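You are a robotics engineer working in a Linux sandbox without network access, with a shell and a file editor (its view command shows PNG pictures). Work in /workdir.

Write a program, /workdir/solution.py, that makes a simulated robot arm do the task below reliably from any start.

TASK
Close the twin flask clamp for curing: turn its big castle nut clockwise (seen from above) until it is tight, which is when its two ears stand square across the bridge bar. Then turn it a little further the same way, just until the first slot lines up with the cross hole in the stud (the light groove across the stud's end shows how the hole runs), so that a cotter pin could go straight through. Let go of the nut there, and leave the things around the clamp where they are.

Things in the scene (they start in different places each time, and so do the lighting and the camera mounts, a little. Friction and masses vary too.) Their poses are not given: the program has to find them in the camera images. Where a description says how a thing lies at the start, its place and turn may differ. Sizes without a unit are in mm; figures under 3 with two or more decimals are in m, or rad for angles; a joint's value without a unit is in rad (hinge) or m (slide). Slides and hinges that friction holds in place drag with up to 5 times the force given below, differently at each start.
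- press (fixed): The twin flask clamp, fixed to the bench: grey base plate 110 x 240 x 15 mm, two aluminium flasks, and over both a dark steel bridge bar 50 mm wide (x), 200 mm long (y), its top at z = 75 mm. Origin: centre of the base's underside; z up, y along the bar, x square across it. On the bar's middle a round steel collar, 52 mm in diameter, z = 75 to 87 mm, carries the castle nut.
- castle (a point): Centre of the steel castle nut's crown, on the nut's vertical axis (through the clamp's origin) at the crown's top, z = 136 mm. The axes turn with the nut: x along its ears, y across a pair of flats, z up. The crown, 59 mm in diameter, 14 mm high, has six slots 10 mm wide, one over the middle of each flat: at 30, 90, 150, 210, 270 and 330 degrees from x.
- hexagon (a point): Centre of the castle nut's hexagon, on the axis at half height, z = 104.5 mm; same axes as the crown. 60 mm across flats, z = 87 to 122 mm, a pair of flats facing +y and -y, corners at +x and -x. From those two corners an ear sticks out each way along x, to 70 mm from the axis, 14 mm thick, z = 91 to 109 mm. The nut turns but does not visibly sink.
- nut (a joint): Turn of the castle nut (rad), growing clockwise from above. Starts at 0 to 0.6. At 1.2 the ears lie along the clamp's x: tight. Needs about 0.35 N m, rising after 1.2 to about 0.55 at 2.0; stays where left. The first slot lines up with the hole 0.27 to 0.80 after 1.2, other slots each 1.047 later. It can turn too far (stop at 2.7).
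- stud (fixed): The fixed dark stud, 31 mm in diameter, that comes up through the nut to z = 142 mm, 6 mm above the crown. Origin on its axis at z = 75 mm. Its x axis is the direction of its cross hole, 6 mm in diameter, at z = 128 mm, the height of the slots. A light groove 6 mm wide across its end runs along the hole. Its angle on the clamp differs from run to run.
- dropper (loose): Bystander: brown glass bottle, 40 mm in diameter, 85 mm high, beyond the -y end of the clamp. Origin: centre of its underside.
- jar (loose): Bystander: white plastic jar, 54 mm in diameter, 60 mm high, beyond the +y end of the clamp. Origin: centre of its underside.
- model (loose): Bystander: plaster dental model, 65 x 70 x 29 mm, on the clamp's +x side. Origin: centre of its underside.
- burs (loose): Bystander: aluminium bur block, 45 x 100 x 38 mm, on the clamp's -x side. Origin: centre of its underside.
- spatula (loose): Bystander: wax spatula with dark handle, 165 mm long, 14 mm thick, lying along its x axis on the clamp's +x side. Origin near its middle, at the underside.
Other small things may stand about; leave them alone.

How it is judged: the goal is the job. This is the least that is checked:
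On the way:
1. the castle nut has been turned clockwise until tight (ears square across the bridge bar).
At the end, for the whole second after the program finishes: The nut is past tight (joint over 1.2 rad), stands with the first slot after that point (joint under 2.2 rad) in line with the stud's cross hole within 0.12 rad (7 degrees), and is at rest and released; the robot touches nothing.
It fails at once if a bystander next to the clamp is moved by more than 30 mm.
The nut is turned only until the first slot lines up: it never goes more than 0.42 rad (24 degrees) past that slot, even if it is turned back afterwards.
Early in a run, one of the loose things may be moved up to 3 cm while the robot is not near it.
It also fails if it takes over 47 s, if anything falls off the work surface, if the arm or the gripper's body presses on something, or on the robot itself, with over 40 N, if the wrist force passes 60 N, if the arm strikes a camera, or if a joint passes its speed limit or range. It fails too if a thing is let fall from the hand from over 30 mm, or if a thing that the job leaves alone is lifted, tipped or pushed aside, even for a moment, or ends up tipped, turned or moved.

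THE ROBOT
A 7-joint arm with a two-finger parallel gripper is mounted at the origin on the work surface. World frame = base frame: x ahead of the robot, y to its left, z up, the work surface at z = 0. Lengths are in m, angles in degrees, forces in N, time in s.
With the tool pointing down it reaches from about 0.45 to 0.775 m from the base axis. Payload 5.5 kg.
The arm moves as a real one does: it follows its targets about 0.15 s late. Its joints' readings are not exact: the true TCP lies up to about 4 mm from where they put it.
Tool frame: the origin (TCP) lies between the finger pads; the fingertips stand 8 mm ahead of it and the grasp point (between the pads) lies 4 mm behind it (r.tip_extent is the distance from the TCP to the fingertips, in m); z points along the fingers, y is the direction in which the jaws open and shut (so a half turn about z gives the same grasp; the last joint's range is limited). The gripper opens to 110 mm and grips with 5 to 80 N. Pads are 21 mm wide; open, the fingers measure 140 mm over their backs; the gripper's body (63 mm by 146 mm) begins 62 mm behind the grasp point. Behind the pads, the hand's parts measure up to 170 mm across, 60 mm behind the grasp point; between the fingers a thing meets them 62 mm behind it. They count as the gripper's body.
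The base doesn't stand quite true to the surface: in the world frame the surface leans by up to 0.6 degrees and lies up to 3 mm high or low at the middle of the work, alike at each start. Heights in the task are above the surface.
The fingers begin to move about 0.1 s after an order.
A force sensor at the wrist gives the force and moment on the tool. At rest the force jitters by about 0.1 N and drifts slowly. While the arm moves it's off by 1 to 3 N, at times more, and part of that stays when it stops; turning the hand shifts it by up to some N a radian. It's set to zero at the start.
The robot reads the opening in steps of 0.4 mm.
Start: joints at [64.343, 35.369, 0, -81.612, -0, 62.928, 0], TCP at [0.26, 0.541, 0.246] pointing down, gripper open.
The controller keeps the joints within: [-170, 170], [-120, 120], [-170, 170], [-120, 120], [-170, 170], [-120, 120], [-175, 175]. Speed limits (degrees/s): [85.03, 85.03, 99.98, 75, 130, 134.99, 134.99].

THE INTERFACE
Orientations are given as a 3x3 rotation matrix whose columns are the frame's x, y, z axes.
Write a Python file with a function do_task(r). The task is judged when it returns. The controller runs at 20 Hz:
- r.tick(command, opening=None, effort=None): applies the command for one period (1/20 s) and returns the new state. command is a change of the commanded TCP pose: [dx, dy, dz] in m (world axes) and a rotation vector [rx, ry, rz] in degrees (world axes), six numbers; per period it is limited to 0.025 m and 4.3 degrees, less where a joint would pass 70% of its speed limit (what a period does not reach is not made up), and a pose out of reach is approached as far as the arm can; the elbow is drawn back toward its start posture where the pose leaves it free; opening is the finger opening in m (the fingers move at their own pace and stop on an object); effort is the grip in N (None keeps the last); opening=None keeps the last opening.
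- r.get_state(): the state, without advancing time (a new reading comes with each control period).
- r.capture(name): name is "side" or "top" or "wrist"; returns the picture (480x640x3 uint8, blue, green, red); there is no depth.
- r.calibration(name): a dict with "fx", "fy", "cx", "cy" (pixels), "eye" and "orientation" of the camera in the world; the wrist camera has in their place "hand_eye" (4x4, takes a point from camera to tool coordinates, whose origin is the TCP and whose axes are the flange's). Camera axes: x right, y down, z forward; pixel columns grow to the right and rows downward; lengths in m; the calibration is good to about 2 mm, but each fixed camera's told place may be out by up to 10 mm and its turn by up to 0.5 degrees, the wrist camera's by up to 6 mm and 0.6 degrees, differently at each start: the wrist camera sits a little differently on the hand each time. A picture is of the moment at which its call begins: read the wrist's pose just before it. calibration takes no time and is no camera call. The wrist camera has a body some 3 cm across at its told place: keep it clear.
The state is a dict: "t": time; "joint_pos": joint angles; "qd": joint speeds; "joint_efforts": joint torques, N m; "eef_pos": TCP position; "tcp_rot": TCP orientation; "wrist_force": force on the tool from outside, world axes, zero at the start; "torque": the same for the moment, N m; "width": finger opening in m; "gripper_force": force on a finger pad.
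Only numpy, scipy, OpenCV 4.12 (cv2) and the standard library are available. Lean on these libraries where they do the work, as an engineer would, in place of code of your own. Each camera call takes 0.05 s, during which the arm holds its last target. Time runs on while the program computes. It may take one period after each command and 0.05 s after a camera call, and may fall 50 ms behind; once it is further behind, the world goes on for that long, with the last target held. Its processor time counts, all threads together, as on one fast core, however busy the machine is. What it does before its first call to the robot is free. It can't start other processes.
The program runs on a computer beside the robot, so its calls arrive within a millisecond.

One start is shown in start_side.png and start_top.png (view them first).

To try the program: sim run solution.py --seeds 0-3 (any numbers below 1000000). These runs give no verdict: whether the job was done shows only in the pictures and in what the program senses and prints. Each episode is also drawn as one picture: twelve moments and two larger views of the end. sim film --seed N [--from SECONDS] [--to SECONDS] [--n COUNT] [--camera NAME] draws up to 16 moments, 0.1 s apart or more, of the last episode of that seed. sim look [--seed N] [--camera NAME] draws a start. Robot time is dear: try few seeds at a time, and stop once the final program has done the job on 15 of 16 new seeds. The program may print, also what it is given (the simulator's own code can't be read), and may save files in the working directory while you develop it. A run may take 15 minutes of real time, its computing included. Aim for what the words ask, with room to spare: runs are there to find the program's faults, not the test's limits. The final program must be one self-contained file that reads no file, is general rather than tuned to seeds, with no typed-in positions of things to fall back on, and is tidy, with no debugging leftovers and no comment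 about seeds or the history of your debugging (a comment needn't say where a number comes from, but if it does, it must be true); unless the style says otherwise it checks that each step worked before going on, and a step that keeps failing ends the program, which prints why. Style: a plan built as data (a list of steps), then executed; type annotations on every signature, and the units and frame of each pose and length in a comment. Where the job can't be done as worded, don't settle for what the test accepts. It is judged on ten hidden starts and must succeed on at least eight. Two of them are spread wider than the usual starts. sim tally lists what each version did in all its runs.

View /workdir/start_side.png

View /workdir/start_top.png

```bash
cd /workdir; ls -la; sim --help; sim run --help; python3 -V; nproc
```

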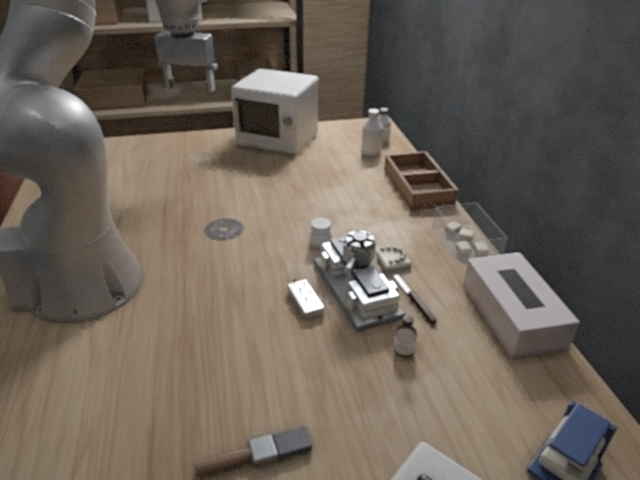

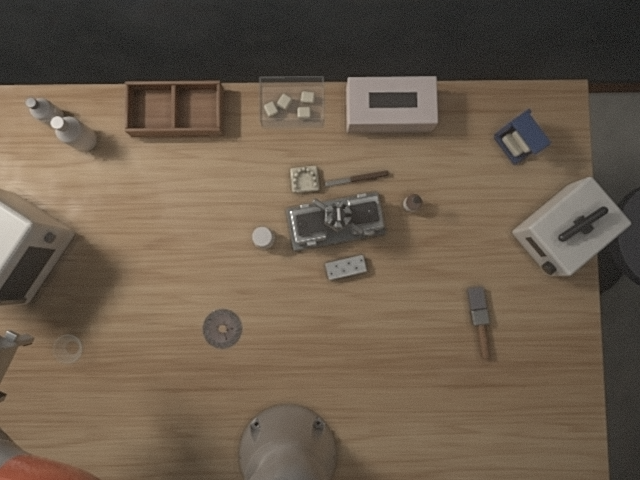

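```text
total 820
drwxr-xr-x  3 agent agent   4096 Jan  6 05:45 .
drwxr-xr-x 23 root  root    4096 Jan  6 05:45 ..
drwxr-xr-x  2 agent agent   4096 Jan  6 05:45 pics
-rw-r--r--  1 agent agent 408273 Jan  1  1970 start_side.png
-rw-r--r--  1 agent agent 415317 Jan  1  1970 start_top.png
usage: sim [-h] {run,look,film,tally} ...

positional arguments:
  {run,look,film,tally}

options:
  -h, --help            show this help message and exit
usage: sim run [-h] [--seeds SEEDS] [--film] program

positional arguments:
  program

options:
  -h, --help     show this help message and exit
  --seeds SEEDS
  --film
Python 3.13.15
4
```

```bash
cd /workdir; mkdir -p dev; cat > dev/p0.py <<'E'
import numpy as np, cv2, pickle, time
def do_task(r):
    np.set_printoptions(precision=4, suppress=True)
    s=r.get_state(); print(s, r.tip_extent)
    d={}
    for n in ("side","top","wrist"):
        c=r.calibration(n); print(n,c); d[n]=(r.capture(n),c)
    cv2.imwrite('/workdir/dev/w0.png',d['wrist'][0])
    pickle.dump((d,s),open('/workdir/dev/p0_%d.pkl'%int(time.time()*1000),'wb'))
E
sim run dev/p0.py --seeds 0; sim look --help; ls pics dev
```

```text
seed 0: ran (1.45 s)
  peaks (forces smoothed over 0.04 s; joint_speed as a share of its limit): {'wrist_N': 0.03, 'joint_speed': 0.0}
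  printed:
    {'t': 0.0, 'joint_pos': array([ 64.3428,  35.3685,   0.0006, -81.612 ,  -0.    ,  62.927 ,
             0.0006]), 'qd': array([-0.1613, -0.0629, -0.1213,  0.0192,  0.0731,  0.2396,  0.0288]), 'joint_efforts': array([ -0.5661, -60.1686,  -0.7758,  24.7884,  -0.672 ,  -0.0327,
             0.0284]), 'eef_pos': array([0.2598, 0.5409, 0.2455]), 'tcp_rot': array([[-0.433 , -0.9014,  0.0007],
           [-0.9014,  0.433 ,  0.0015],
           [-0.0016,  0.    , -1.    ]]), 'wrist_force': array([0., 0., 0.]), 'torque': array([-0.0028, -0.0018, -0.0042]), 'gripper_force': 0.0, 'width': 0.110656} 0.008
    side {'fx': 536.1318692274486, 'fy': 536.1318692274486, 'cx': 312.2426387709562, 'cy': 239.49996038656042, 'eye': array([ 0.3308, -0.9898,  0.7416]), 'orientation': array([[ 0.9785, -0.1206,  0.1674],
           [-0.2063, -0.5503,  0.8091],
           [-0.0055, -0.8262, -0.5634]])}
    top {'fx': 490.22466522329654, 'fy': 490.22466522329654, 'cx': 315.02336859040304, 'cy': 244.80601174050412, 'eye': array([ 0.4302, -0.0657,  1.2402]), 'orientation': array([[-0.0102, -0.9966,  0.0815],
           [-0.9999,  0.0099, -0.0033],
           [ 0.0025, -0.0815, -0.9967]])}
    wrist {'fx': 501.61191002070314, 'fy': 501.61191002070314, 'cx': 324.9324635996913, 'cy': 233.27559079829945, 'hand_eye': array([[ 0.0015,  0.9492,  0.3147, -0.0815],
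           [-1.    ,  0.0012,  0.0009,  0.0214],
           [ 0.0005, -0.3147,  0.9492, -0.1306],
           [ 0.    ,  0.    ,  0.    ,  1.    ]])}
1 run
usage: sim look [-h] [--seed SEED] [--camera CAMERA]

options:
  -h, --help       show this help message and exit
  --seed SEED
  --camera CAMERA
dev:
p0.py
p0_1799214383919.pkl
w0.png

pics:
```

```bash
cd /workdir; for s in 1 2 3 4 5 6; do sim look --seed $s --camera top; done; ls pics
```

View /workdir/dev/w0.png

```text
picture: /workdir/pics/look_1.png
picture: /workdir/pics/look_2.png
picture: /workdir/pics/look_3.png
picture: /workdir/pics/look_4.png
picture: /workdir/pics/look_5.png
picture: /workdir/pics/look_6.png
look_1.png
look_2.png
look_3.png
look_4.png
look_5.png
look_6.png
```

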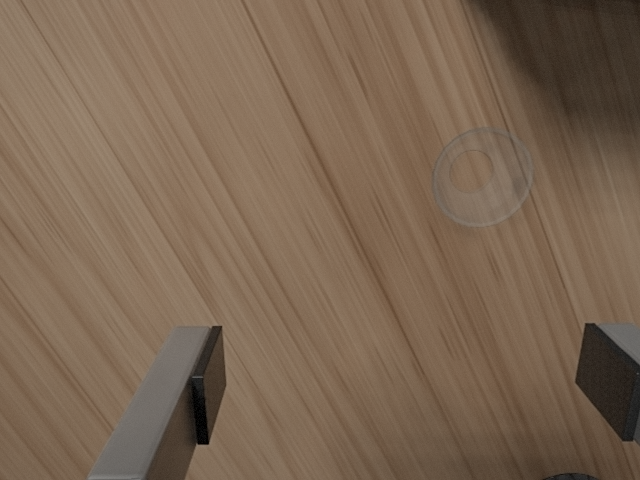

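```bash
cd /workdir; python3 -c "
import cv2,numpy as np
I=[cv2.imread(f'pics/look_{i}.png') for i in range(1,7)];print(I[0].shape)
cv2.imwrite('dev/m.png',np.vstack([np.hstack(I[:3]),np.hstack(I[3:])]))"
```

View /workdir/dev/m.png

```text
(480, 640, 3)
```

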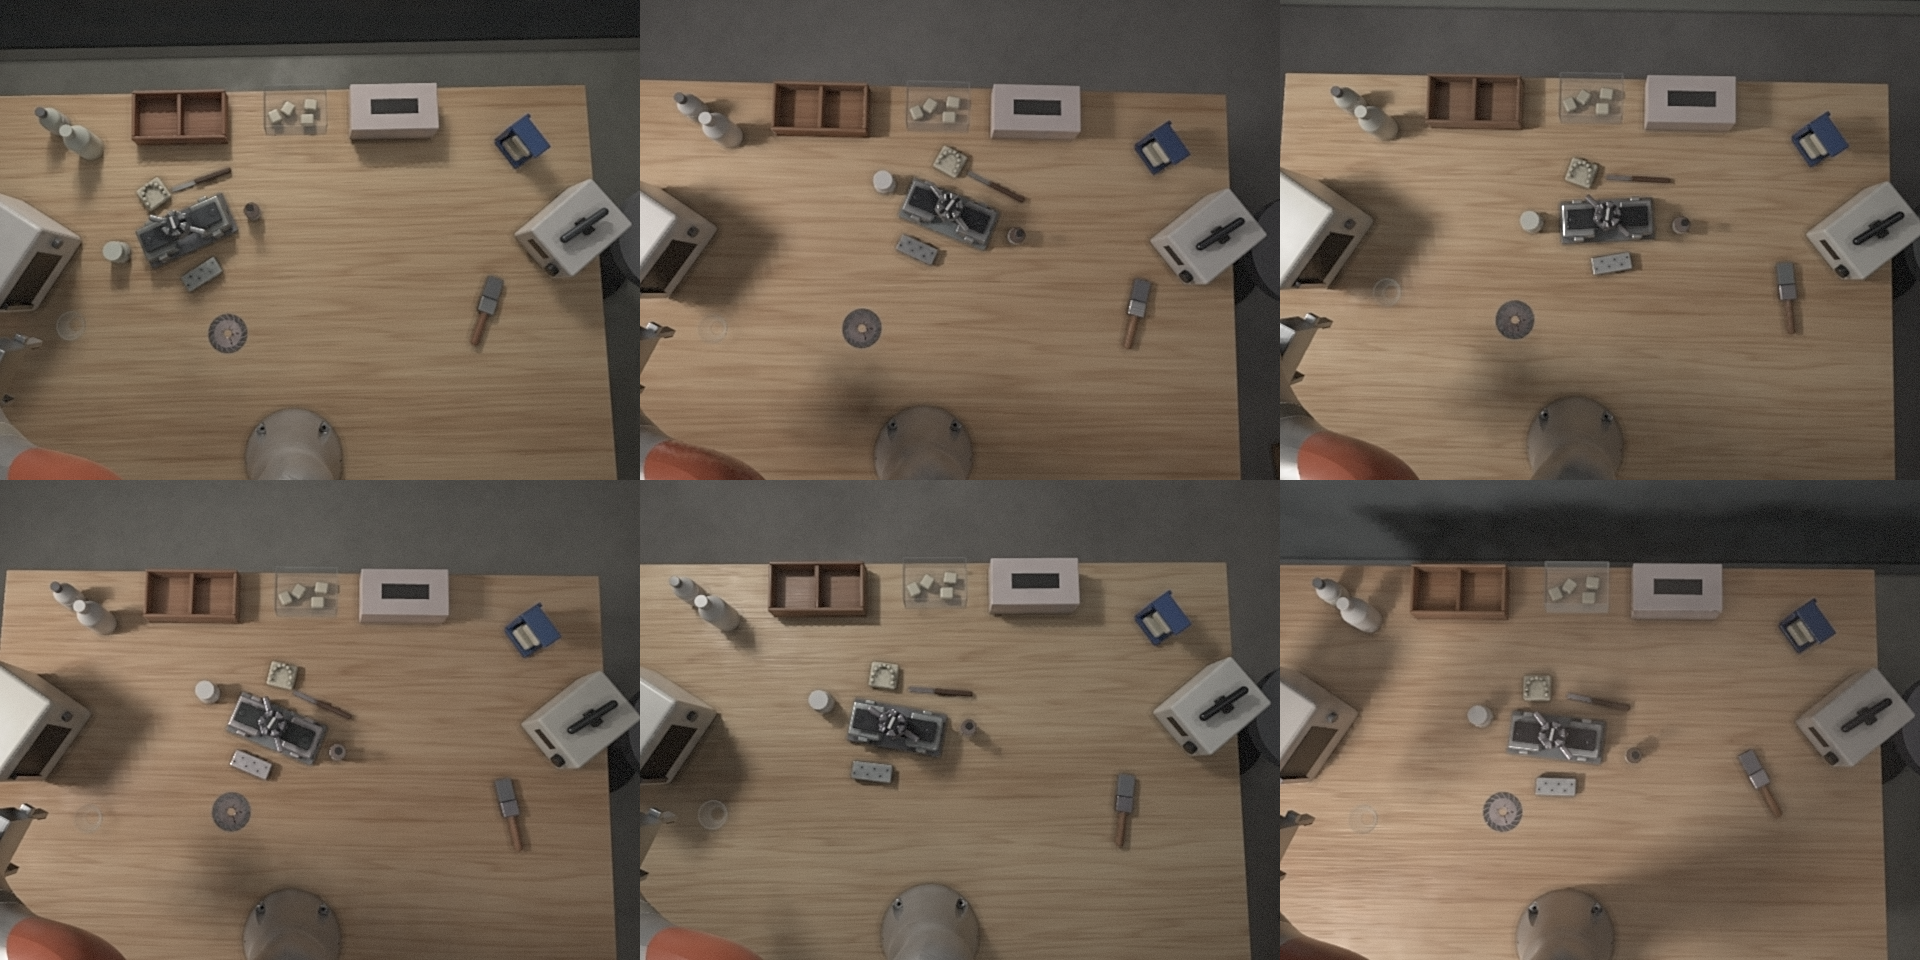

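```bash
cd /workdir; cat > dev/coarse.py <<'E'
import numpy as np, cv2
def project(cam,P):
    q=(P-cam['eye'])@cam['orientation']
    return np.stack([cam['fx']*q[...,0]/q[...,2]+cam['cx'],cam['fy']*q[...,1]/q[...,2]+cam['cy']],-1)
def find_clamp(img,cam,dbg=False):
    st=0.004
    xs=np.arange(0.25,0.98,st); ys=np.arange(-0.65,0.65,st)
    X,Y=np.meshgrid(xs,ys,indexing='ij')
    uv=project(cam,np.stack([X,Y,np.full_like(X,0.06)],-1)).astype(np.float32)
    f=cv2.remap(cv2.GaussianBlur(img,(0,0),0.8),uv,None,cv2.INTER_LINEAR,borderMode=cv2.BORDER_REPLICATE).astype(np.float32)+4
    warm=np.log(f[...,2]/f[...,0]); w=np.median(warm)
    grey=np.clip((w-warm)/0.3,0,1)
    lum=np.log(f.mean(2))
    k=np.arange(-38,39)*st; U,V=np.meshgrid(k,k,indexing='ij')
    best=[]
    for yaw in np.radians(np.arange(-90,90,6)):
        x=np.abs(U*np.cos(yaw)+V*np.sin(yaw)); y=np.abs(-U*np.sin(yaw)+V*np.cos(yaw))
        body=(x<.052)&(y<.118); ring=(x<.075)&(y<.14)&~((x<.06)&(y<.125))
        bar=(x<.022)&(y>.04)&(y<.095); fl=(x>.028)&(x<.045)&(y>.03)&(y<.11)
        a=cv2.filter2D(grey,-1,(body/body.sum()-ring/ring.sum()).astype(np.float32))
        b=cv2.filter2D(lum,-1,(fl/fl.sum()-bar/bar.sum()).astype(np.float32))
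        s=a+0.5*np.clip(b,-1,0.8)
        i,j=np.unravel_index(s.argmax(),s.shape); best.append((s[i,j],xs[i],ys[j],yaw,a[i,j],b[i,j],s))
    m=max(best,key=lambda t:t[0])
    if dbg:
        S=np.max([t[6] for t in best],0); S[np.hypot(X-m[1],Y-m[2])<.1]=0; print(np.round(m[:6],3),S.max(),w)
    return np.array(m[1:3]),m[3]
E
cat > dev/t0.py <<'E'
import sys,glob,pickle,time; sys.path.insert(0,'dev')
from coarse import *
d,s=pickle.load(open(glob.glob('dev/p0_*')[0],'rb'))
t=time.process_time();find_clamp(*d['top'],True);print(time.process_time()-t)
for i in range(1,7): find_clamp(cv2.imread(f'pics/look_{i}.png'),d['top'][1],True)
E
python3 dev/t0.py
(cat dev/coarse.py; cat <<'E'
import pickle,time
from scipy.spatial.transform import Rotation as Ro
def down(yaw):
    c,s=np.cos(yaw),np.sin(yaw); return np.array([[-c,-s,0],[-s,c,0],[0,0,-1.]])
def do_task(r):
    s=r.get_state(); P=[s['eef_pos'].copy(),s['tcp_rot'].copy()]
    top=(r.capture('top'),r.calibration('top'))
    c,yaw=find_clamp(*top,True)
    def go(p,R,v=0.3,w=60):
        p0,R0=P; rv=Ro.from_matrix(R@R0.T).as_rotvec(degrees=True)
        n=int(max(np.linalg.norm(p-p0)/v,np.linalg.norm(rv)/w,0.4)*20*1.57)+1
        u=np.diff((1-np.cos(np.linspace(0,np.pi,n+1)))/2)
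        for a in u: r.tick(np.r_[(p-p0)*a,rv*a])
        for _ in range(10): s=r.tick(np.zeros(6))
        P[:]=p,R; print(round(s['t'],2),np.round(s['eef_pos']-p,4),np.round(Ro.from_matrix(s['tcp_rot']@R.T).as_rotvec(degrees=True),2),np.round(s['joint_pos']),np.round(s['wrist_force'],1))
    V=[]
    for z,a,back in [(0.27,0,0.0),(0.20,0,0.02),(0.17,0,0),(0.17,-0.6,0),(0.17,0.9,0),(0.17,0.9,0.05)]:
        R=down(yaw+a); go(np.r_[c,z]+R[:,0]*back+R[:,1]*(-0.02 if back else 0),R)
        s=r.get_state(); V.append((r.capture('wrist'),s))
    pickle.dump((top,r.calibration('wrist'),V,c,yaw),open('/workdir/dev/p1_%d.pkl'%int(time.time()*1000),'wb'))
E
) > dev/p1.py
```

```text
[ 1.296  0.53  -0.07  -0.419  0.918  0.757] 0.66367984 0.37889808
0.286098237
[1.037 0.57  0.246 0.419 0.862 0.35 ] 0.64599675 0.37548432
[ 1.222  0.61  -0.054 -0.419  0.862  0.72 ] 0.69687176 0.38092405
[ 1.238  0.59  -0.098  0.     0.878  0.719] 0.7005354 0.3670556
[ 1.241  0.526  0.03  -0.419  0.888  0.705] 0.6913169 0.38111606
[ 1.24   0.526  0.078 -0.209  0.902  0.675] 0.6263346 0.33332756
[ 1.131  0.502  0.03  -0.105  0.82   0.621] 0.7928759 0.3582122
```

```bash
cd /workdir; sim run dev/p1.py --seeds 1-3; cat > dev/show.py <<'E'
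import pickle,glob,cv2,numpy as np
rows=[]
for k,f in enumerate(sorted(glob.glob('dev/p1_*'))):
    V=pickle.load(open(f,'rb'))[2]; I=[v[0] for v in V]
    cv2.imwrite(f'dev/m{k}.png',np.vstack([np.hstack(I[:3]),np.hstack(I[3:])]))
E
python3 dev/show.py
```

View /workdir/dev/m0.png

View /workdir/dev/m1.png

View /workdir/dev/m2.png

```text
seed 1: ran (12.07 s, 0.17 s of it while the program computed)
  peaks (forces smoothed over 0.04 s; joint_speed as a share of its limit): {'wrist_N': 1.5, 'joint_speed': 0.39}
  printed:
    [1.039 0.566 0.27  0.419 0.865 0.348] 0.60048836 0.37525135
    2.87 [-0.  0. -0.] [0. 0. 0.] [ 30.  38.  -8. -74.   5.  68.  -2.] [-1.5  0.  -0.2]
    4.07 [0. 0. 0.] [-0.  0.  0.] [ 27.  39.  -5. -82.   4.  58.  -3.] [-1.2  0.   0. ]
    5.27 [-0. -0.  0.] [-0.  0.  0.] [ 27.  44.  -3. -79.   2.  57.  -0.] [-1.3 -0.2  0.2]
    6.72 [ 0. -0. -0.] [-0.    0.    0.01] [ 30.  44.  -8. -79.   6.  57.  32.] [-2.3  0.1  0.1]
    9.52 [ 0. -0.  0.] [ 0.   -0.   -0.01] [ 20.  44.   9. -79.  -7.  57. -45.] [0.4 0.4 0.2]
    10.72 [ 0.  0. -0.] [ 0. -0. -0.] [ 17.  42.   6. -82.  -5.  56. -52.] [0.4 0.6 0. ]
seed 2: ran (13.58 s, 0.18 s of it while the program computed)
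  peaks (forces smoothed over 0.04 s; joint_speed as a share of its limit): {'wrist_N': 1.48, 'joint_speed': 0.39}
  printed:
    [ 1.207  0.614 -0.05  -0.314  0.867  0.681] 0.7094137 0.38220826
    4.38 [-0.  0. -0.] [-0.  0.  0.] [  3.  37. -13. -77.   8.  68.   8.] [-0.7 -0.6  0.3]
    5.58 [ 0. -0.  0.] [-0.  0. -0.] [ -1.  38.  -8. -85.   6.  57.   8.] [-1.2 -0.3  0.3]
    6.78 [-0. -0.  0.] [ 0. -0. -0.] [ -1.  43.  -5. -81.   4.  56.  11.] [-1.1 -0.7 -0.1]
    8.23 [ 0. -0. -0.] [-0.    0.    0.01] [  1.  43.  -9. -81.   7.  56.  43.] [-1.3 -0.3  0.2]
    11.03 [ 0. -0. -0.] [ 0.    0.   -0.01] [-10.  43.   9. -81.  -7.  56. -34.] [-0.  -0.6 -0.1]
    12.23 [0. 0. 0.] [-0. -0. -0.] [-13.  40.   5. -87.  -4.  54. -40.] [ 0.  -0.5  0. ]
seed 3: ran (13.53 s, 0.18 s of it while the program computed)
  peaks (forces smoothed over 0.04 s; joint_speed as a share of its limit): {'wrist_N': 1.49, 'joint_speed': 0.38}
  printed:
    [ 1.234  0.57  -0.07   0.105  0.876  0.716] 0.72643375 0.36772478
    4.33 [-0.  0. -0.] [0. 0. 0.] [  1.  31. -12. -85.   7.  64. -18.] [-0.1 -0.5 -0.2]
    5.53 [0. 0. 0.] [-0.  0.  0.] [ -4.  34.  -8. -92.   5.  55. -19.] [ 0.3 -0.5 -0.3]
    6.73 [-0. -0.  0.] [-0.  0.  0.] [ -4.  38.  -5. -90.   4.  52. -16.] [ 0.2 -0.5  0. ]
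    8.18 [-0. -0. -0.] [-0.    0.    0.01] [ -1.  38.  -9. -90.   7.  52.  16.] [-0.  -1.3 -0.2]
    10.98 [ 0. -0. -0.] [-0. -0. -0.] [-13.  38.   9. -90.  -7.  52. -60.] [ 0.  -0.2 -0.3]
    12.18 [ 0.  0. -0.] [-0. -0.  0.] [-16.  38.   6. -90.  -4.  52. -67.] [-0.  -0.1 -0.4]
seed 1 drawn, picture: /workdir/pics/film_4_1.png
seed 2 drawn, picture: /workdir/pics/film_4_2.png
seed 3 drawn, picture: /workdir/pics/film_4_3.png
3 run
```

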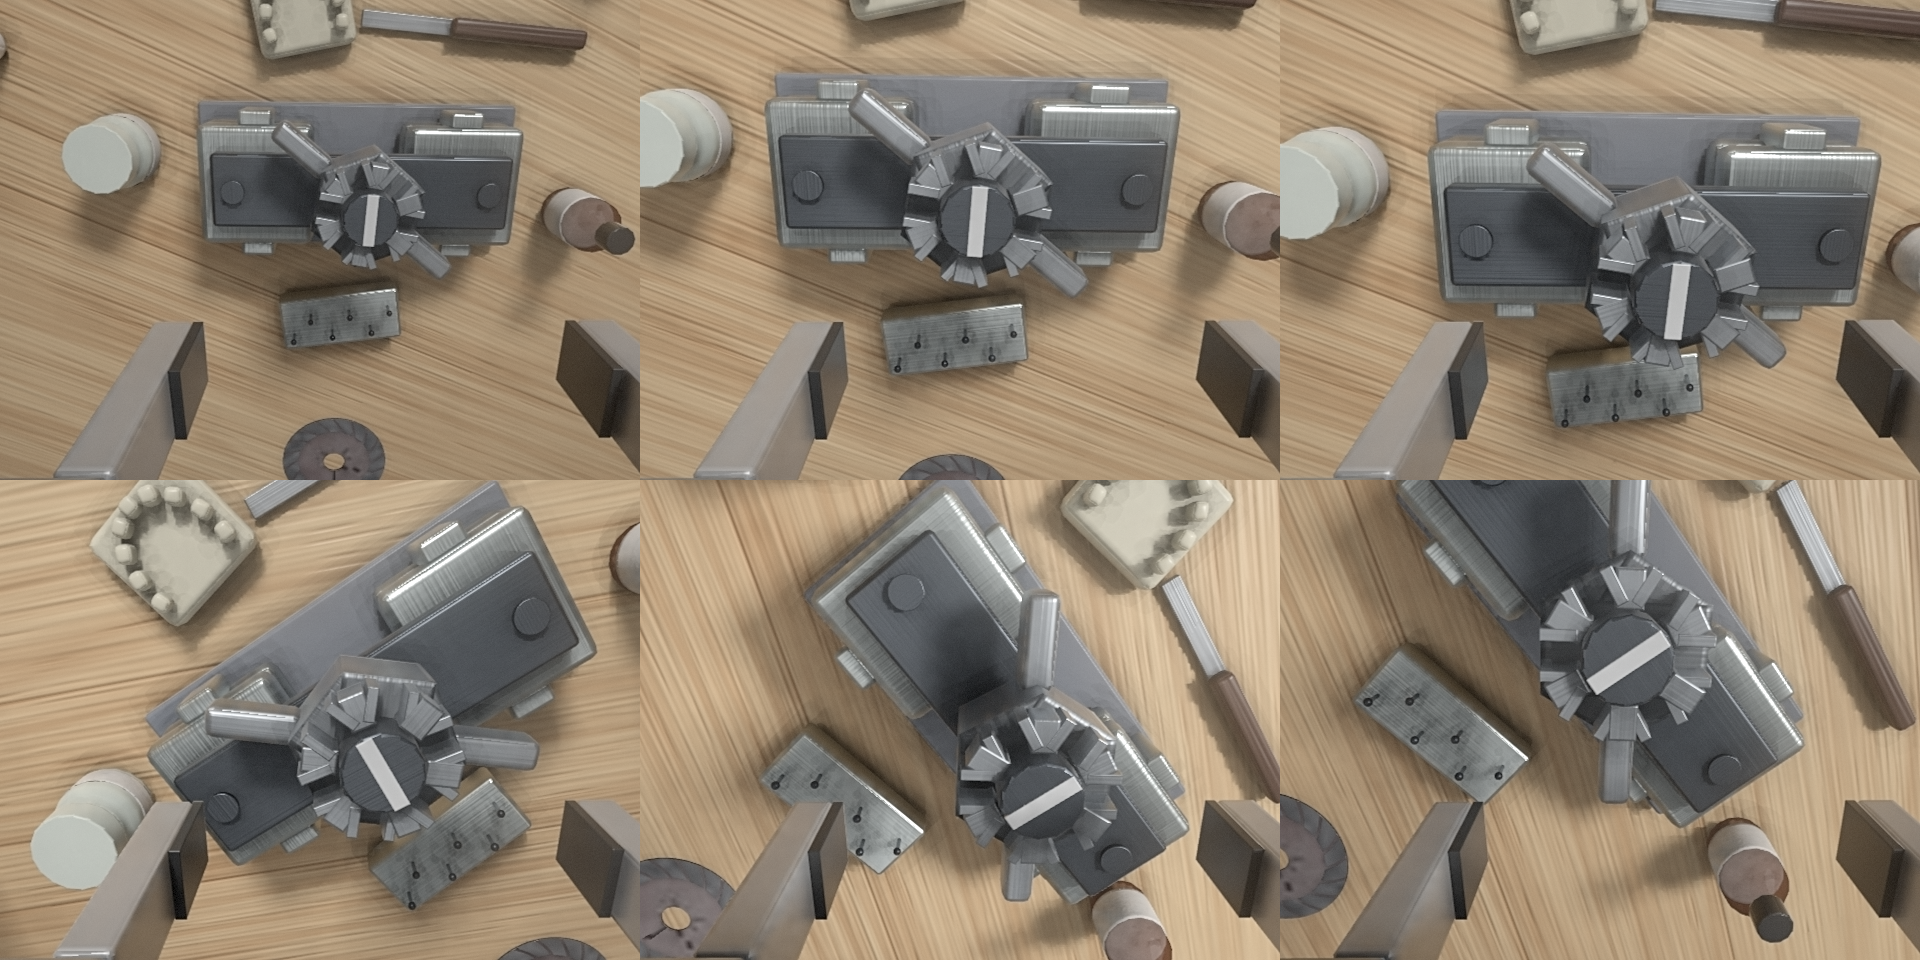

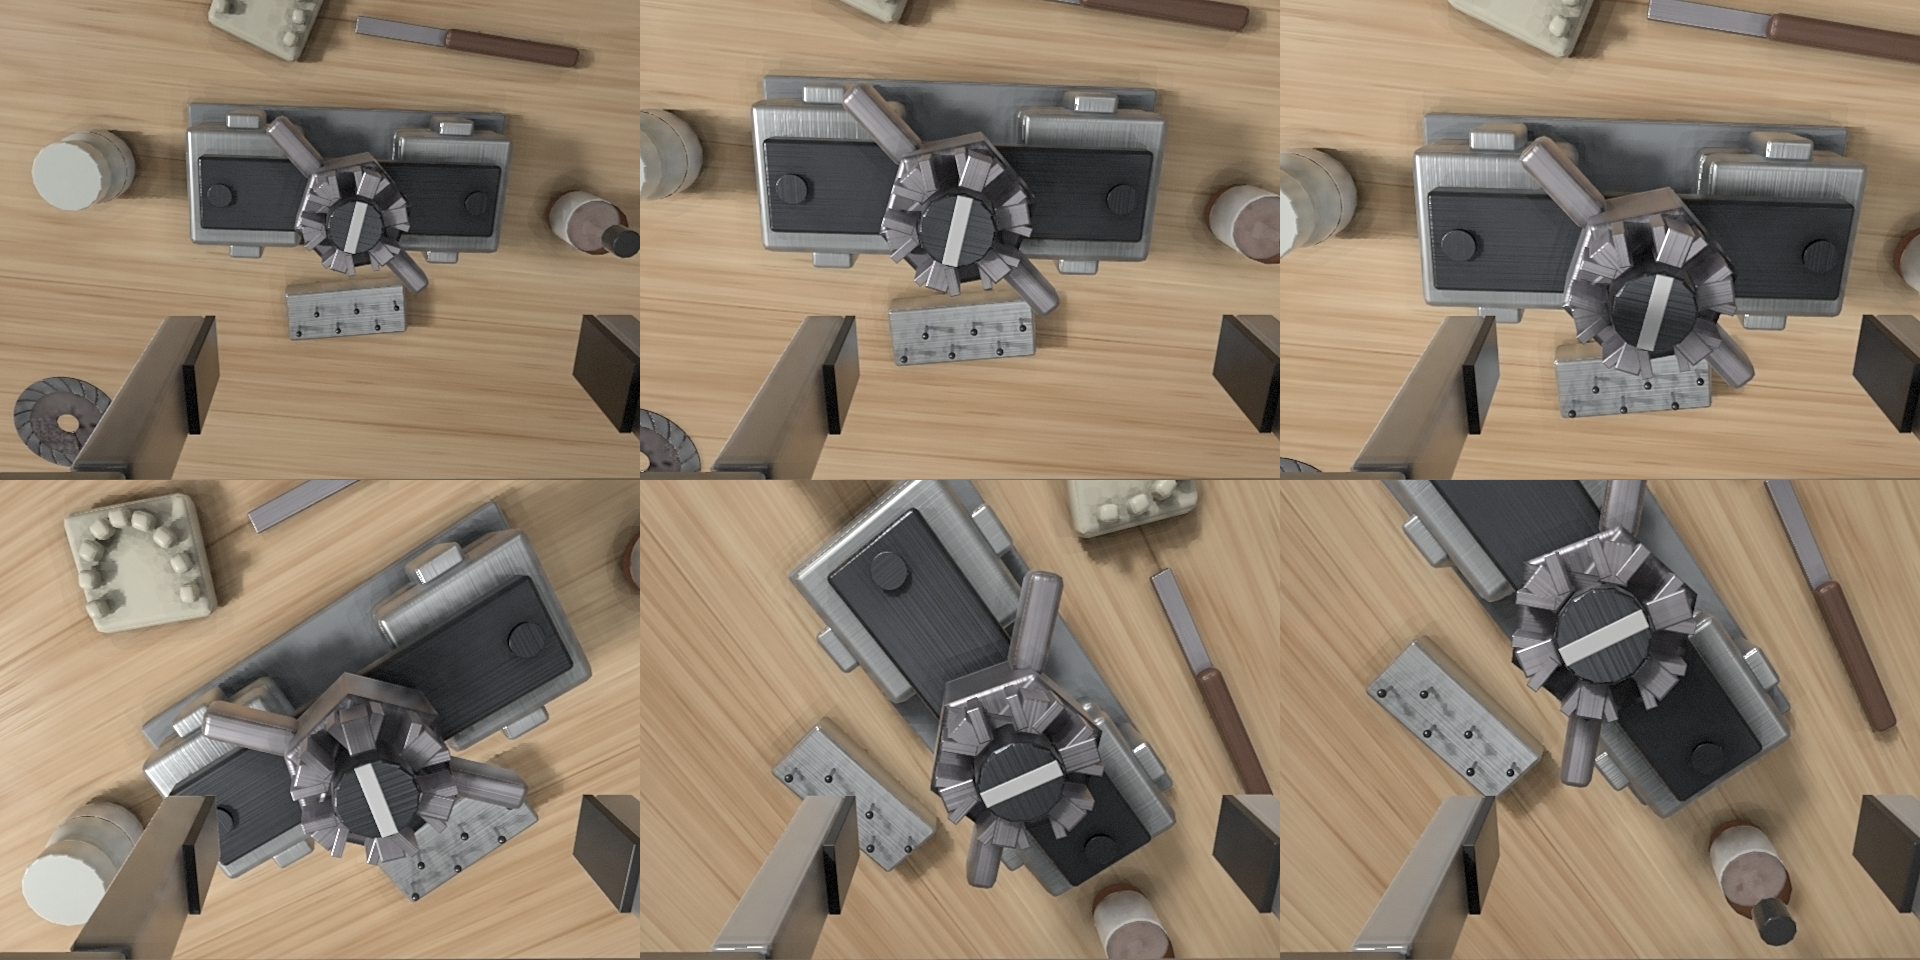

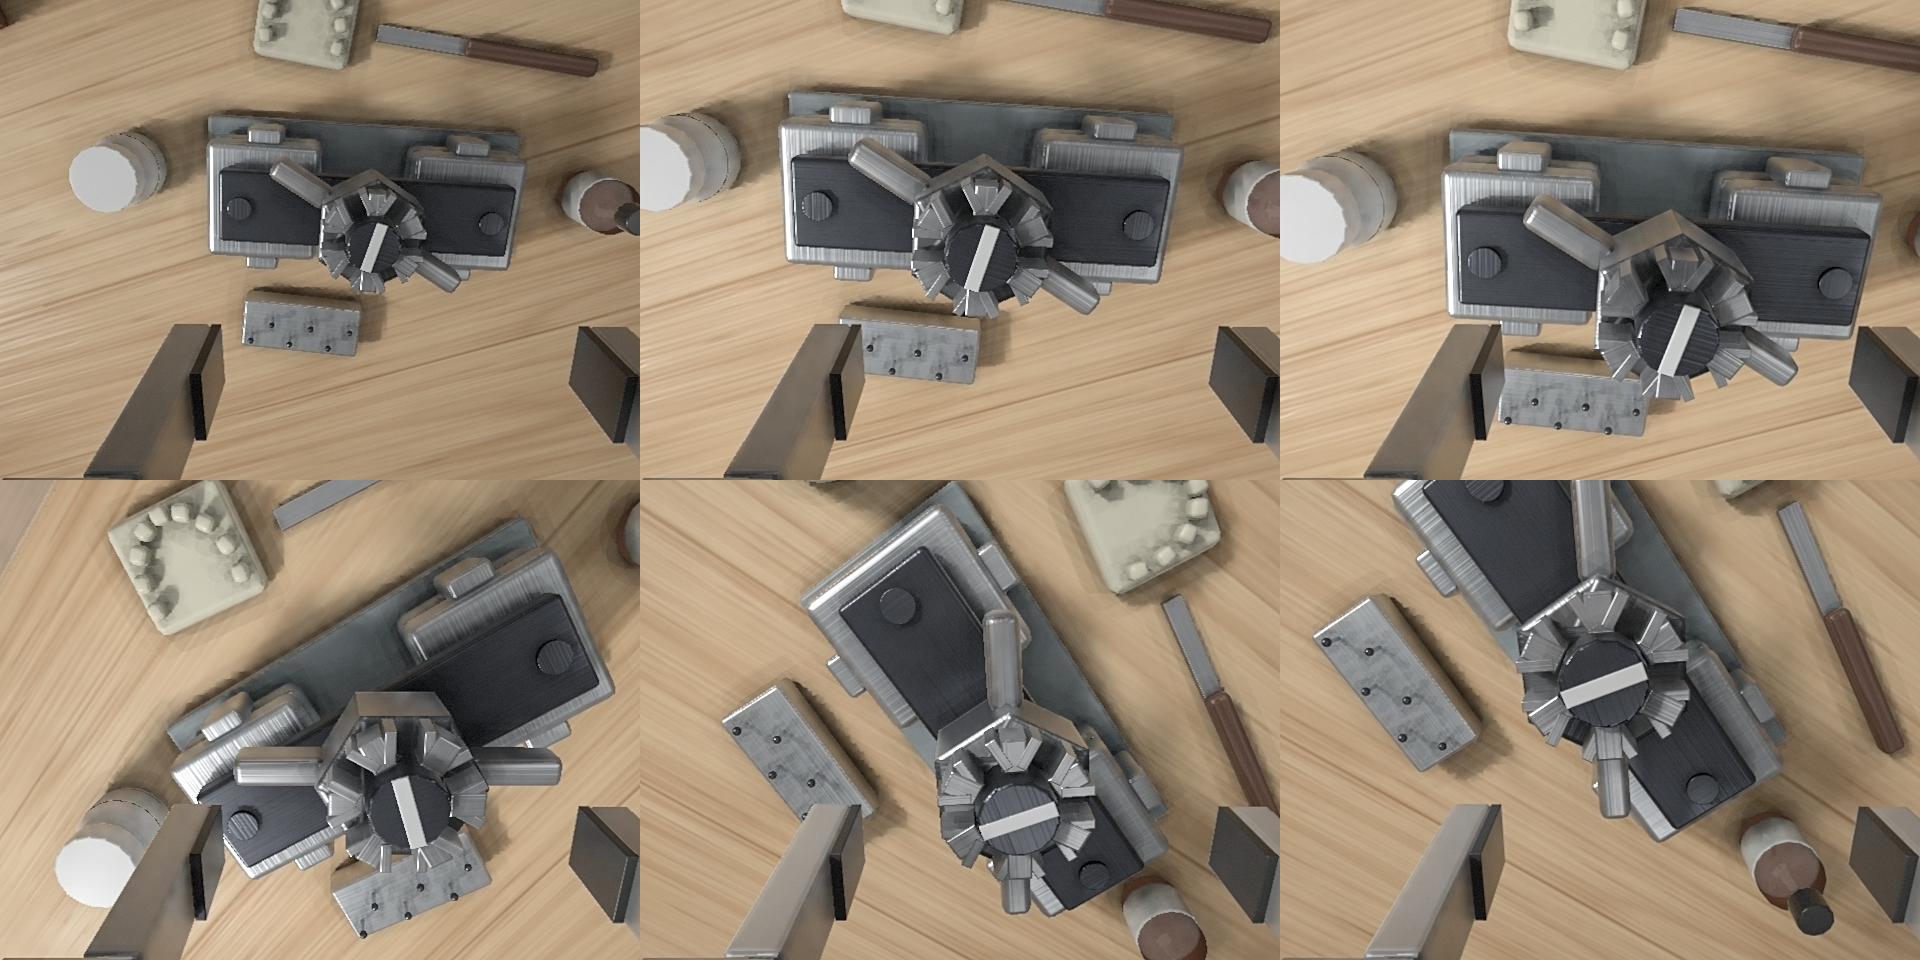

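```bash
cd /workdir; cat > solution.py <<'E'
"""Tighten the flask clamp's castle nut and line its first slot up with the stud's cross hole.

The top camera finds the clamp. The wrist camera then measures the nut's axis and the directions
of the bar, the ears and the groove. The jaws take the hexagon by two flats and turn it in one
sweep, yielding to side forces; the result is measured again after letting go and trimmed if need be.

Conventions: lengths in m, angles in rad, forces in N, times in s. Positions are in the world
(base) frame. A yaw is a direction about world z, counter-clockwise from world x seen from above,
so tightening lowers the ears' yaw.
"""
from __future__ import annotations

from dataclasses import dataclass, field
from typing import Any, Callable

import cv2
import numpy as np
from scipy.ndimage import gaussian_filter1d
from scipy.spatial.transform import Rotation

Array = np.ndarray

# The clamp: heights above the bench and sizes, m.
FLASK_Z = 0.060             # about the middle of what the top camera sees of the clamp
BAR_Z = 0.075
EAR_Z = 0.106               # just under the ears' rounded top edges
CROWN_Z = 0.136
STUD_Z = 0.142
STUD_DIAMETER = 0.031
GROOVE_WIDTH = 0.006
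EAR_WIDTH = 0.014
SLOT_WIDTH = 0.010
ACROSS_FLATS = 0.060
SLOT_PITCH = np.pi / 3      # rad between slots; the first lies half a pitch from the ears

# The hand: TCP heights (world z) and lengths in m, forces in N.
TRAVEL_Z = 0.26
LOOK_Z = 0.21
GRIP_Z = 0.103              # pads on the hexagon's flats
LOOK_OFFSET = np.array([0.02, -0.02, 0.0])  # TCP from the nut's axis, tool frame: nut mid-picture
REACH = (0.40, 0.82)        # distances from the base axis at which the clamp is looked for
OPEN = 0.110
SEAT_EFFORT = 15.0
TURN_EFFORT = 80.0
TOUCH_FORCE = 12.0          # ends a descent
ABORT_FORCE = 35.0          # ends a turn
YIELD_GAIN = 1.0e-5         # m per period for each N of side force
YIELD_DEADBAND = 2.0

# Pace and tolerances.
PERIOD = 0.05               # s
MOVE_SPEED = 0.40           # m/s, peak
SPIN_SPEED = 1.3            # rad/s, peak, empty hand
TURN_SPEED = 0.7            # rad/s, peak, with the nut
SURVEY_YAWS = (-0.6, 0.2, 1.0)  # hand yaws from the clamp's x, rad
ALIGN_GOAL = 0.04           # rad, slot to hole: anything worse is trimmed
TRIM_DEADLINE = 36.0        # s: no new grip is begun after this
ATTEMPTS = 3


class StepFailed(Exception):
    """A step's own check showed that it did not work."""


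def wrap(angle: float | Array, period: float = 2 * np.pi) -> float | Array:
    """The angle (rad) brought within half a period of zero."""
    return (angle + period / 2) % period - period / 2


def heading(yaw: float) -> Array:
    """Horizontal unit vector (world x, y) with this yaw."""
    return np.array([np.cos(yaw), np.sin(yaw)])


def pointing_down(yaw: float) -> Array:
    """Tool orientation (world frame), fingers down, camera side toward yaw, jaws square to it."""
    return Rotation.from_euler("yz", [np.pi, yaw]).as_matrix()


# ---------------------------------------------------------------- vision

@dataclass
class View:
    """A picture and the camera that took it."""
    image: Array            # float32
    lens: dict[str, Any]    # fx, fy, cx, cy in pixels
    eye: Array              # camera position, world, m
    axes: Array             # camera orientation, world

    def sample(self, x: Array, y: Array, z: float) -> Array:
        """The picture's values at a 2-D array of world points (m) on the level z."""
        p = (np.stack([x, y, np.full_like(x, z)], -1) - self.eye) @ self.axes
        col = self.lens["fx"] * p[..., 0] / p[..., 2] + self.lens["cx"]
        row = self.lens["fy"] * p[..., 1] / p[..., 2] + self.lens["cy"]
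        return cv2.remap(self.image, col.astype(np.float32), row.astype(np.float32),
                         cv2.INTER_LINEAR, borderMode=cv2.BORDER_REPLICATE)

    def profile(self, centre: Array, z: float, yaw: float, along: Array, across: Array) -> Array:
        """Brightness at offsets across (m, to the left) a line through centre (world x, y, m),
        averaged over the distances along it (m)."""
        u, v = np.meshgrid(along, across, indexing="ij")
        c, s = heading(yaw)
        return self.sample(centre[0] + c * u - s * v, centre[1] + s * u + c * v, z).mean(0)


@dataclass
class Sighting:
    """What one wrist picture shows."""
    centre: Array           # middle of the stud's end, world x, y, m
    hole_yaw: float         # rad, modulo pi
    ear_yaw: float          # rad, modulo pi
    bar_yaw: float          # the clamp's x, square across the bar, rad


def wrist_view(picture: Array, lens: dict[str, Any], state: dict[str, Any]) -> View:
    """The grey wrist picture, placed in the world by the arm's state at that moment."""
    grey = cv2.cvtColor(picture, cv2.COLOR_BGR2GRAY).astype(np.float32)
    mount, tool = np.asarray(lens["hand_eye"]), np.asarray(state["tcp_rot"])
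    return View(cv2.GaussianBlur(grey, (0, 0), 0.7), lens,
                state["eef_pos"] + tool @ mount[:3, 3], tool @ mount[:3, :3])


def find_clamps(view: View) -> list[tuple[Array, float]]:
    """Likely clamp poses (world x, y in m; yaw of its x) in a colour picture, best first.

    The clamp is a grey rectangle on the warmer bench with a dark bar along its middle."""
    cell = 0.004
    x, y = np.meshgrid(np.arange(0.1, 1.0, cell), np.arange(-0.75, 0.75, cell), indexing="ij")
    plan = view.sample(x, y, FLASK_Z) + 4.0
    radius = np.hypot(x, y)
    reachable = (radius > REACH[0]) & (radius < REACH[1])
    warmth = np.log(plan[..., 2] / plan[..., 0])
    greyness = np.clip((np.median(warmth[reachable]) - warmth) / 0.3, 0, 1)
    lightness = np.log(plan.mean(2))

    def contrast(image: Array, plus: Array, minus: Array) -> Array:
        return cv2.filter2D(image, -1, (plus / plus.sum() - minus / minus.sum()).astype(np.float32))

    u, v = np.mgrid[-40:41, -40:41] * cell
    yaws = np.radians(np.arange(0, 180, 6))
    scores = []
    for yaw in yaws:
        c, s = heading(yaw)
        a, b = np.abs(c * u + s * v), np.abs(c * v - s * u)     # clamp frame, m
        body = (a < 0.052) & (b < 0.118)
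        bench = (a < 0.075) & (b < 0.140) & ((a > 0.060) | (b > 0.125))
        bar = (a < 0.022) & (b > 0.040) & (b < 0.095)
        flasks = (a > 0.028) & (a < 0.045) & (b > 0.030) & (b < 0.110)
        scores.append(contrast(greyness, body, bench)
                      + 0.5 * np.minimum(contrast(lightness, flasks, bar), 0.8))
    best, best_yaw = np.max(scores, 0) * reachable, yaws[np.argmax(scores, 0)]
    poses = []
    for _ in range(ATTEMPTS):
        at = np.unravel_index(best.argmax(), best.shape)
        outward = np.arctan2(y[at], x[at])
        poses.append((np.array([x[at], y[at]]), outward + wrap(best_yaw[at] - outward, np.pi)))
        best[np.hypot(x - x[at], y - y[at]) < 0.08] = 0
    return poses


def stripe_edges(view: View, centre: Array, z: float, yaw: float, along: Array,
                 width: float) -> tuple[float, float]:
    """Edge strength and sideways offset (m) of a light stripe of about this width (m)."""
    step = 0.0002
    half = np.arange(step, width / 2 + 0.004, step)
    across = np.concatenate([-half[::-1], [0.0], half])
    slope = gaussian_filter1d(view.profile(centre, z, yaw, along, across), 1.5, order=1)
    pairs = slope[:, None] - slope[None, :]
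    pairs[np.abs(across[None, :] - across[:, None] - width) > 0.0005 + 0.07 * width] = -np.inf
    i, j = np.unravel_index(pairs.argmax(), pairs.shape)
    return float(pairs[i, j]), float(across[i] + across[j]) / 2


def peak(yaws: Array, scores: list[float] | Array) -> float:
    """The yaw at which the lightly smoothed scores are highest."""
    return float(yaws[gaussian_filter1d(np.asarray(scores), 2.0, mode="nearest").argmax()])


def find_groove(view: View, near: Array) -> tuple[Array, float]:
    """Middle (world x, y, m) and yaw of the light groove on the dark stud, within 4 cm of near."""
    cell, rim = 0.001, 13
    u, v = np.mgrid[-55:56, -55:56] * cell
    plan = view.sample(near[0] + u, near[1] + v, STUD_Z)
    a, b = np.mgrid[-rim:rim + 1, -rim:rim + 1] * cell
    disc = (np.hypot(a, b) <= rim * cell).astype(np.float32)
    yaws = np.radians(np.arange(0, 180, 6))
    matches = []
    for yaw in yaws:
        off_line = np.abs(b * np.cos(yaw) - a * np.sin(yaw))
        groove = np.clip((GROOVE_WIDTH / 2 - off_line) / cell + 0.5, 0, 1).astype(np.float32)
        matches.append(cv2.matchTemplate(plan, groove, cv2.TM_CCOEFF_NORMED, mask=disc))
    matches = np.nan_to_num(matches, posinf=0, neginf=0)
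    k, i, j = np.unravel_index(matches.argmax(), matches.shape)
    if matches[k, i, j] < 0.8:
        raise StepFailed("the stud's groove is not in the wrist picture")
    centre, yaw = near + [u[i + rim, 0], v[0, j + rim]], yaws[k]

    length, breadth = np.linspace(-0.012, 0.012, 40), np.linspace(-0.002, 0.002, 9)
    for _ in range(2):
        centre = centre - heading(yaw) * stripe_edges(
            view, centre, STUD_Z, yaw + np.pi / 2, breadth, STUD_DIAMETER)[1]
        trials = yaw + np.radians(np.arange(-6, 6.1, 0.25))
        yaw = peak(trials, [stripe_edges(view, centre, STUD_Z, t, length, GROOVE_WIDTH)[0]
                            for t in trials])
        centre = centre + heading(yaw + np.pi / 2) * stripe_edges(
            view, centre, STUD_Z, yaw, length, GROOVE_WIDTH)[1]
    return centre, yaw


def side_edges(view: View, centre: Array, z: float, yaw: float, along: Array,
               width: float, slack: float) -> float:
    """How clearly both sides of a radial feature of this width (m, give or take slack) show."""
    side = np.arange(width / 2 - slack, width / 2 + slack, 0.0004)
    brightness = view.profile(centre, z, yaw, along, np.concatenate([-side, side]))
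    return float(np.sqrt(np.abs(np.diff(brightness.reshape(2, -1))).max(1)).sum())


def find_ears(view: View, centre: Array) -> float:
    """Yaw of the nut's ears, from their sides and those of the six slots."""
    yaws = np.radians(np.arange(360))
    ear_span, slot_span = np.linspace(0.039, 0.065, 30), np.linspace(0.019, 0.028, 12)
    ears = [side_edges(view, centre, EAR_Z, t, ear_span, EAR_WIDTH, 0.003) for t in yaws]
    slots = [side_edges(view, centre, CROWN_Z, t + SLOT_PITCH / 2, slot_span, SLOT_WIDTH, 0.0012)
             for t in yaws]
    score = np.reshape(ears, (2, -1)).mean(0) + np.tile(np.reshape(slots, (6, -1)).mean(0), 3)
    return float(yaws[gaussian_filter1d(score, 1.0, mode="wrap").argmax()])


def find_bar(view: View, centre: Array, rough_yaw: float) -> float:
    """Yaw of the clamp's x, from the long edges of the bridge bar."""
    yaws = rough_yaw + np.radians(np.arange(-15, 15.1, 0.5))
    span, across = np.linspace(0.045, 0.095, 40), np.arange(-0.032, 0.032, 0.0005)
    return peak(yaws, [sum(np.square(np.diff(view.profile(centre, BAR_Z, t + side, span, across))).sum()
                           for side in (-np.pi / 2, np.pi / 2)) for t in yaws])


def measure(view: View, near: Array, rough_yaw: float) -> Sighting:
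    """Measure the clamp expected near (world x, y, m) with its x at about rough_yaw."""
    centre, hole_yaw = find_groove(view, near)
    return Sighting(centre, hole_yaw, find_ears(view, centre), find_bar(view, centre, rough_yaw))
E
cat > dev/t1.py <<'E'
import sys,glob,pickle,time; sys.path.insert(0,'.')
from solution import *
np.set_printoptions(precision=2,suppress=True)
for f in sorted(glob.glob('dev/p1_*')):
    top,lens,V,c,yaw=pickle.load(open(f,'rb'))
    print(find_clamps(View(top[0].astype(np.float32),top[1],top[1]['eye'],top[1]['orientation'])))
    A=[];B=[]
    for im,s in V:
        t=time.process_time(); m=measure(wrist_view(im,lens,s),c,yaw)
        print((m.centre-c)*1e3,np.degrees([m.hole_yaw,m.ear_yaw,m.bar_yaw]),round(time.process_time()-t,2))
        A.append(np.c_[np.eye(2),s['tcp_rot'][:2,:2]]);B.append(m.centre-c)
    x,res=np.linalg.lstsq(np.vstack(A[2:5]),np.hstack(B[2:5]))[:2]; print(x*1e3,np.sqrt(res)*1e3)
print(pointing_down(0.3))
E
python3 dev/t1.py
```

```text
[(array([0.57, 0.27]), np.float64(0.41887902047863923)), (array([0.53, 0.35]), np.float64(0.4188790204786391)), (array([0.59, 0.19]), np.float64(0.3141592653589793))]
[ 3.86 -1.37] [19.75 73.   23.5 ] 0.17
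[ 4.57 -1.47] [19.75 73.   23.  ] 0.29
[ 4.76 -1.75] [19.75 73.   23.5 ] 0.26
[6.54 0.28] [19.5 73.  23.5] 0.25
[ 4.58 -6.03] [20.25 74.   23.  ] 0.27
[ 4.78 -5.28] [19.75 74.   23.  ] 0.27
[ 8.98 -3.93  3.09  3.71] [0.15]
[(array([ 0.57, -0.07]), np.float64(5.551115123125783e-17)), (array([0.56, 0.01]), np.float64(0.10471975511965968)), (array([ 0.57, -0.17]), np.float64(0.0))]
[-1.49  5.16] [173.25  48.     4.  ] 0.24
[-0.81  4.87] [173.  48.   4.] 0.26
[-1.18  4.12] [173.5  48.    4.5] 0.28
[-1.6   4.96] [173.   48.    4.5] 0.27
[-0.23  3.61] [173.5  48.    4. ] 0.28
[0.37 4.66] [173.25  48.     4.  ] 0.25
[-0.17  5.    1.18 -0.73] [0.12]
[(array([ 0.61, -0.05]), np.float64(-0.4188790204786398)), (array([0.64, 0.03]), np.float64(-0.41887902047863934)), (array([ 0.58, -0.15]), np.float64(-0.3141592653589794))]
[-13.52  -0.87] [144.5  37.  -21.5] 0.21
[-12.76  -1.02] [144.5  38.  -21.5] 0.17
[-12.75  -0.66] [144.5  37.  -21.5] 0.15
[-11.98   1.86] [144.5  37.  -21.5] 0.15
[-11.13  -4.51] [144.5  38.  -22. ] 0.15
[-10.62  -4.67] [144.5  38.  -21.5] 0.16
[-8.11 -0.85  4.51 -1.34] [0.12]
[[-0.96 -0.3   0.  ]
 [-0.3   0.96  0.  ]
 [-0.    0.   -1.  ]]
```

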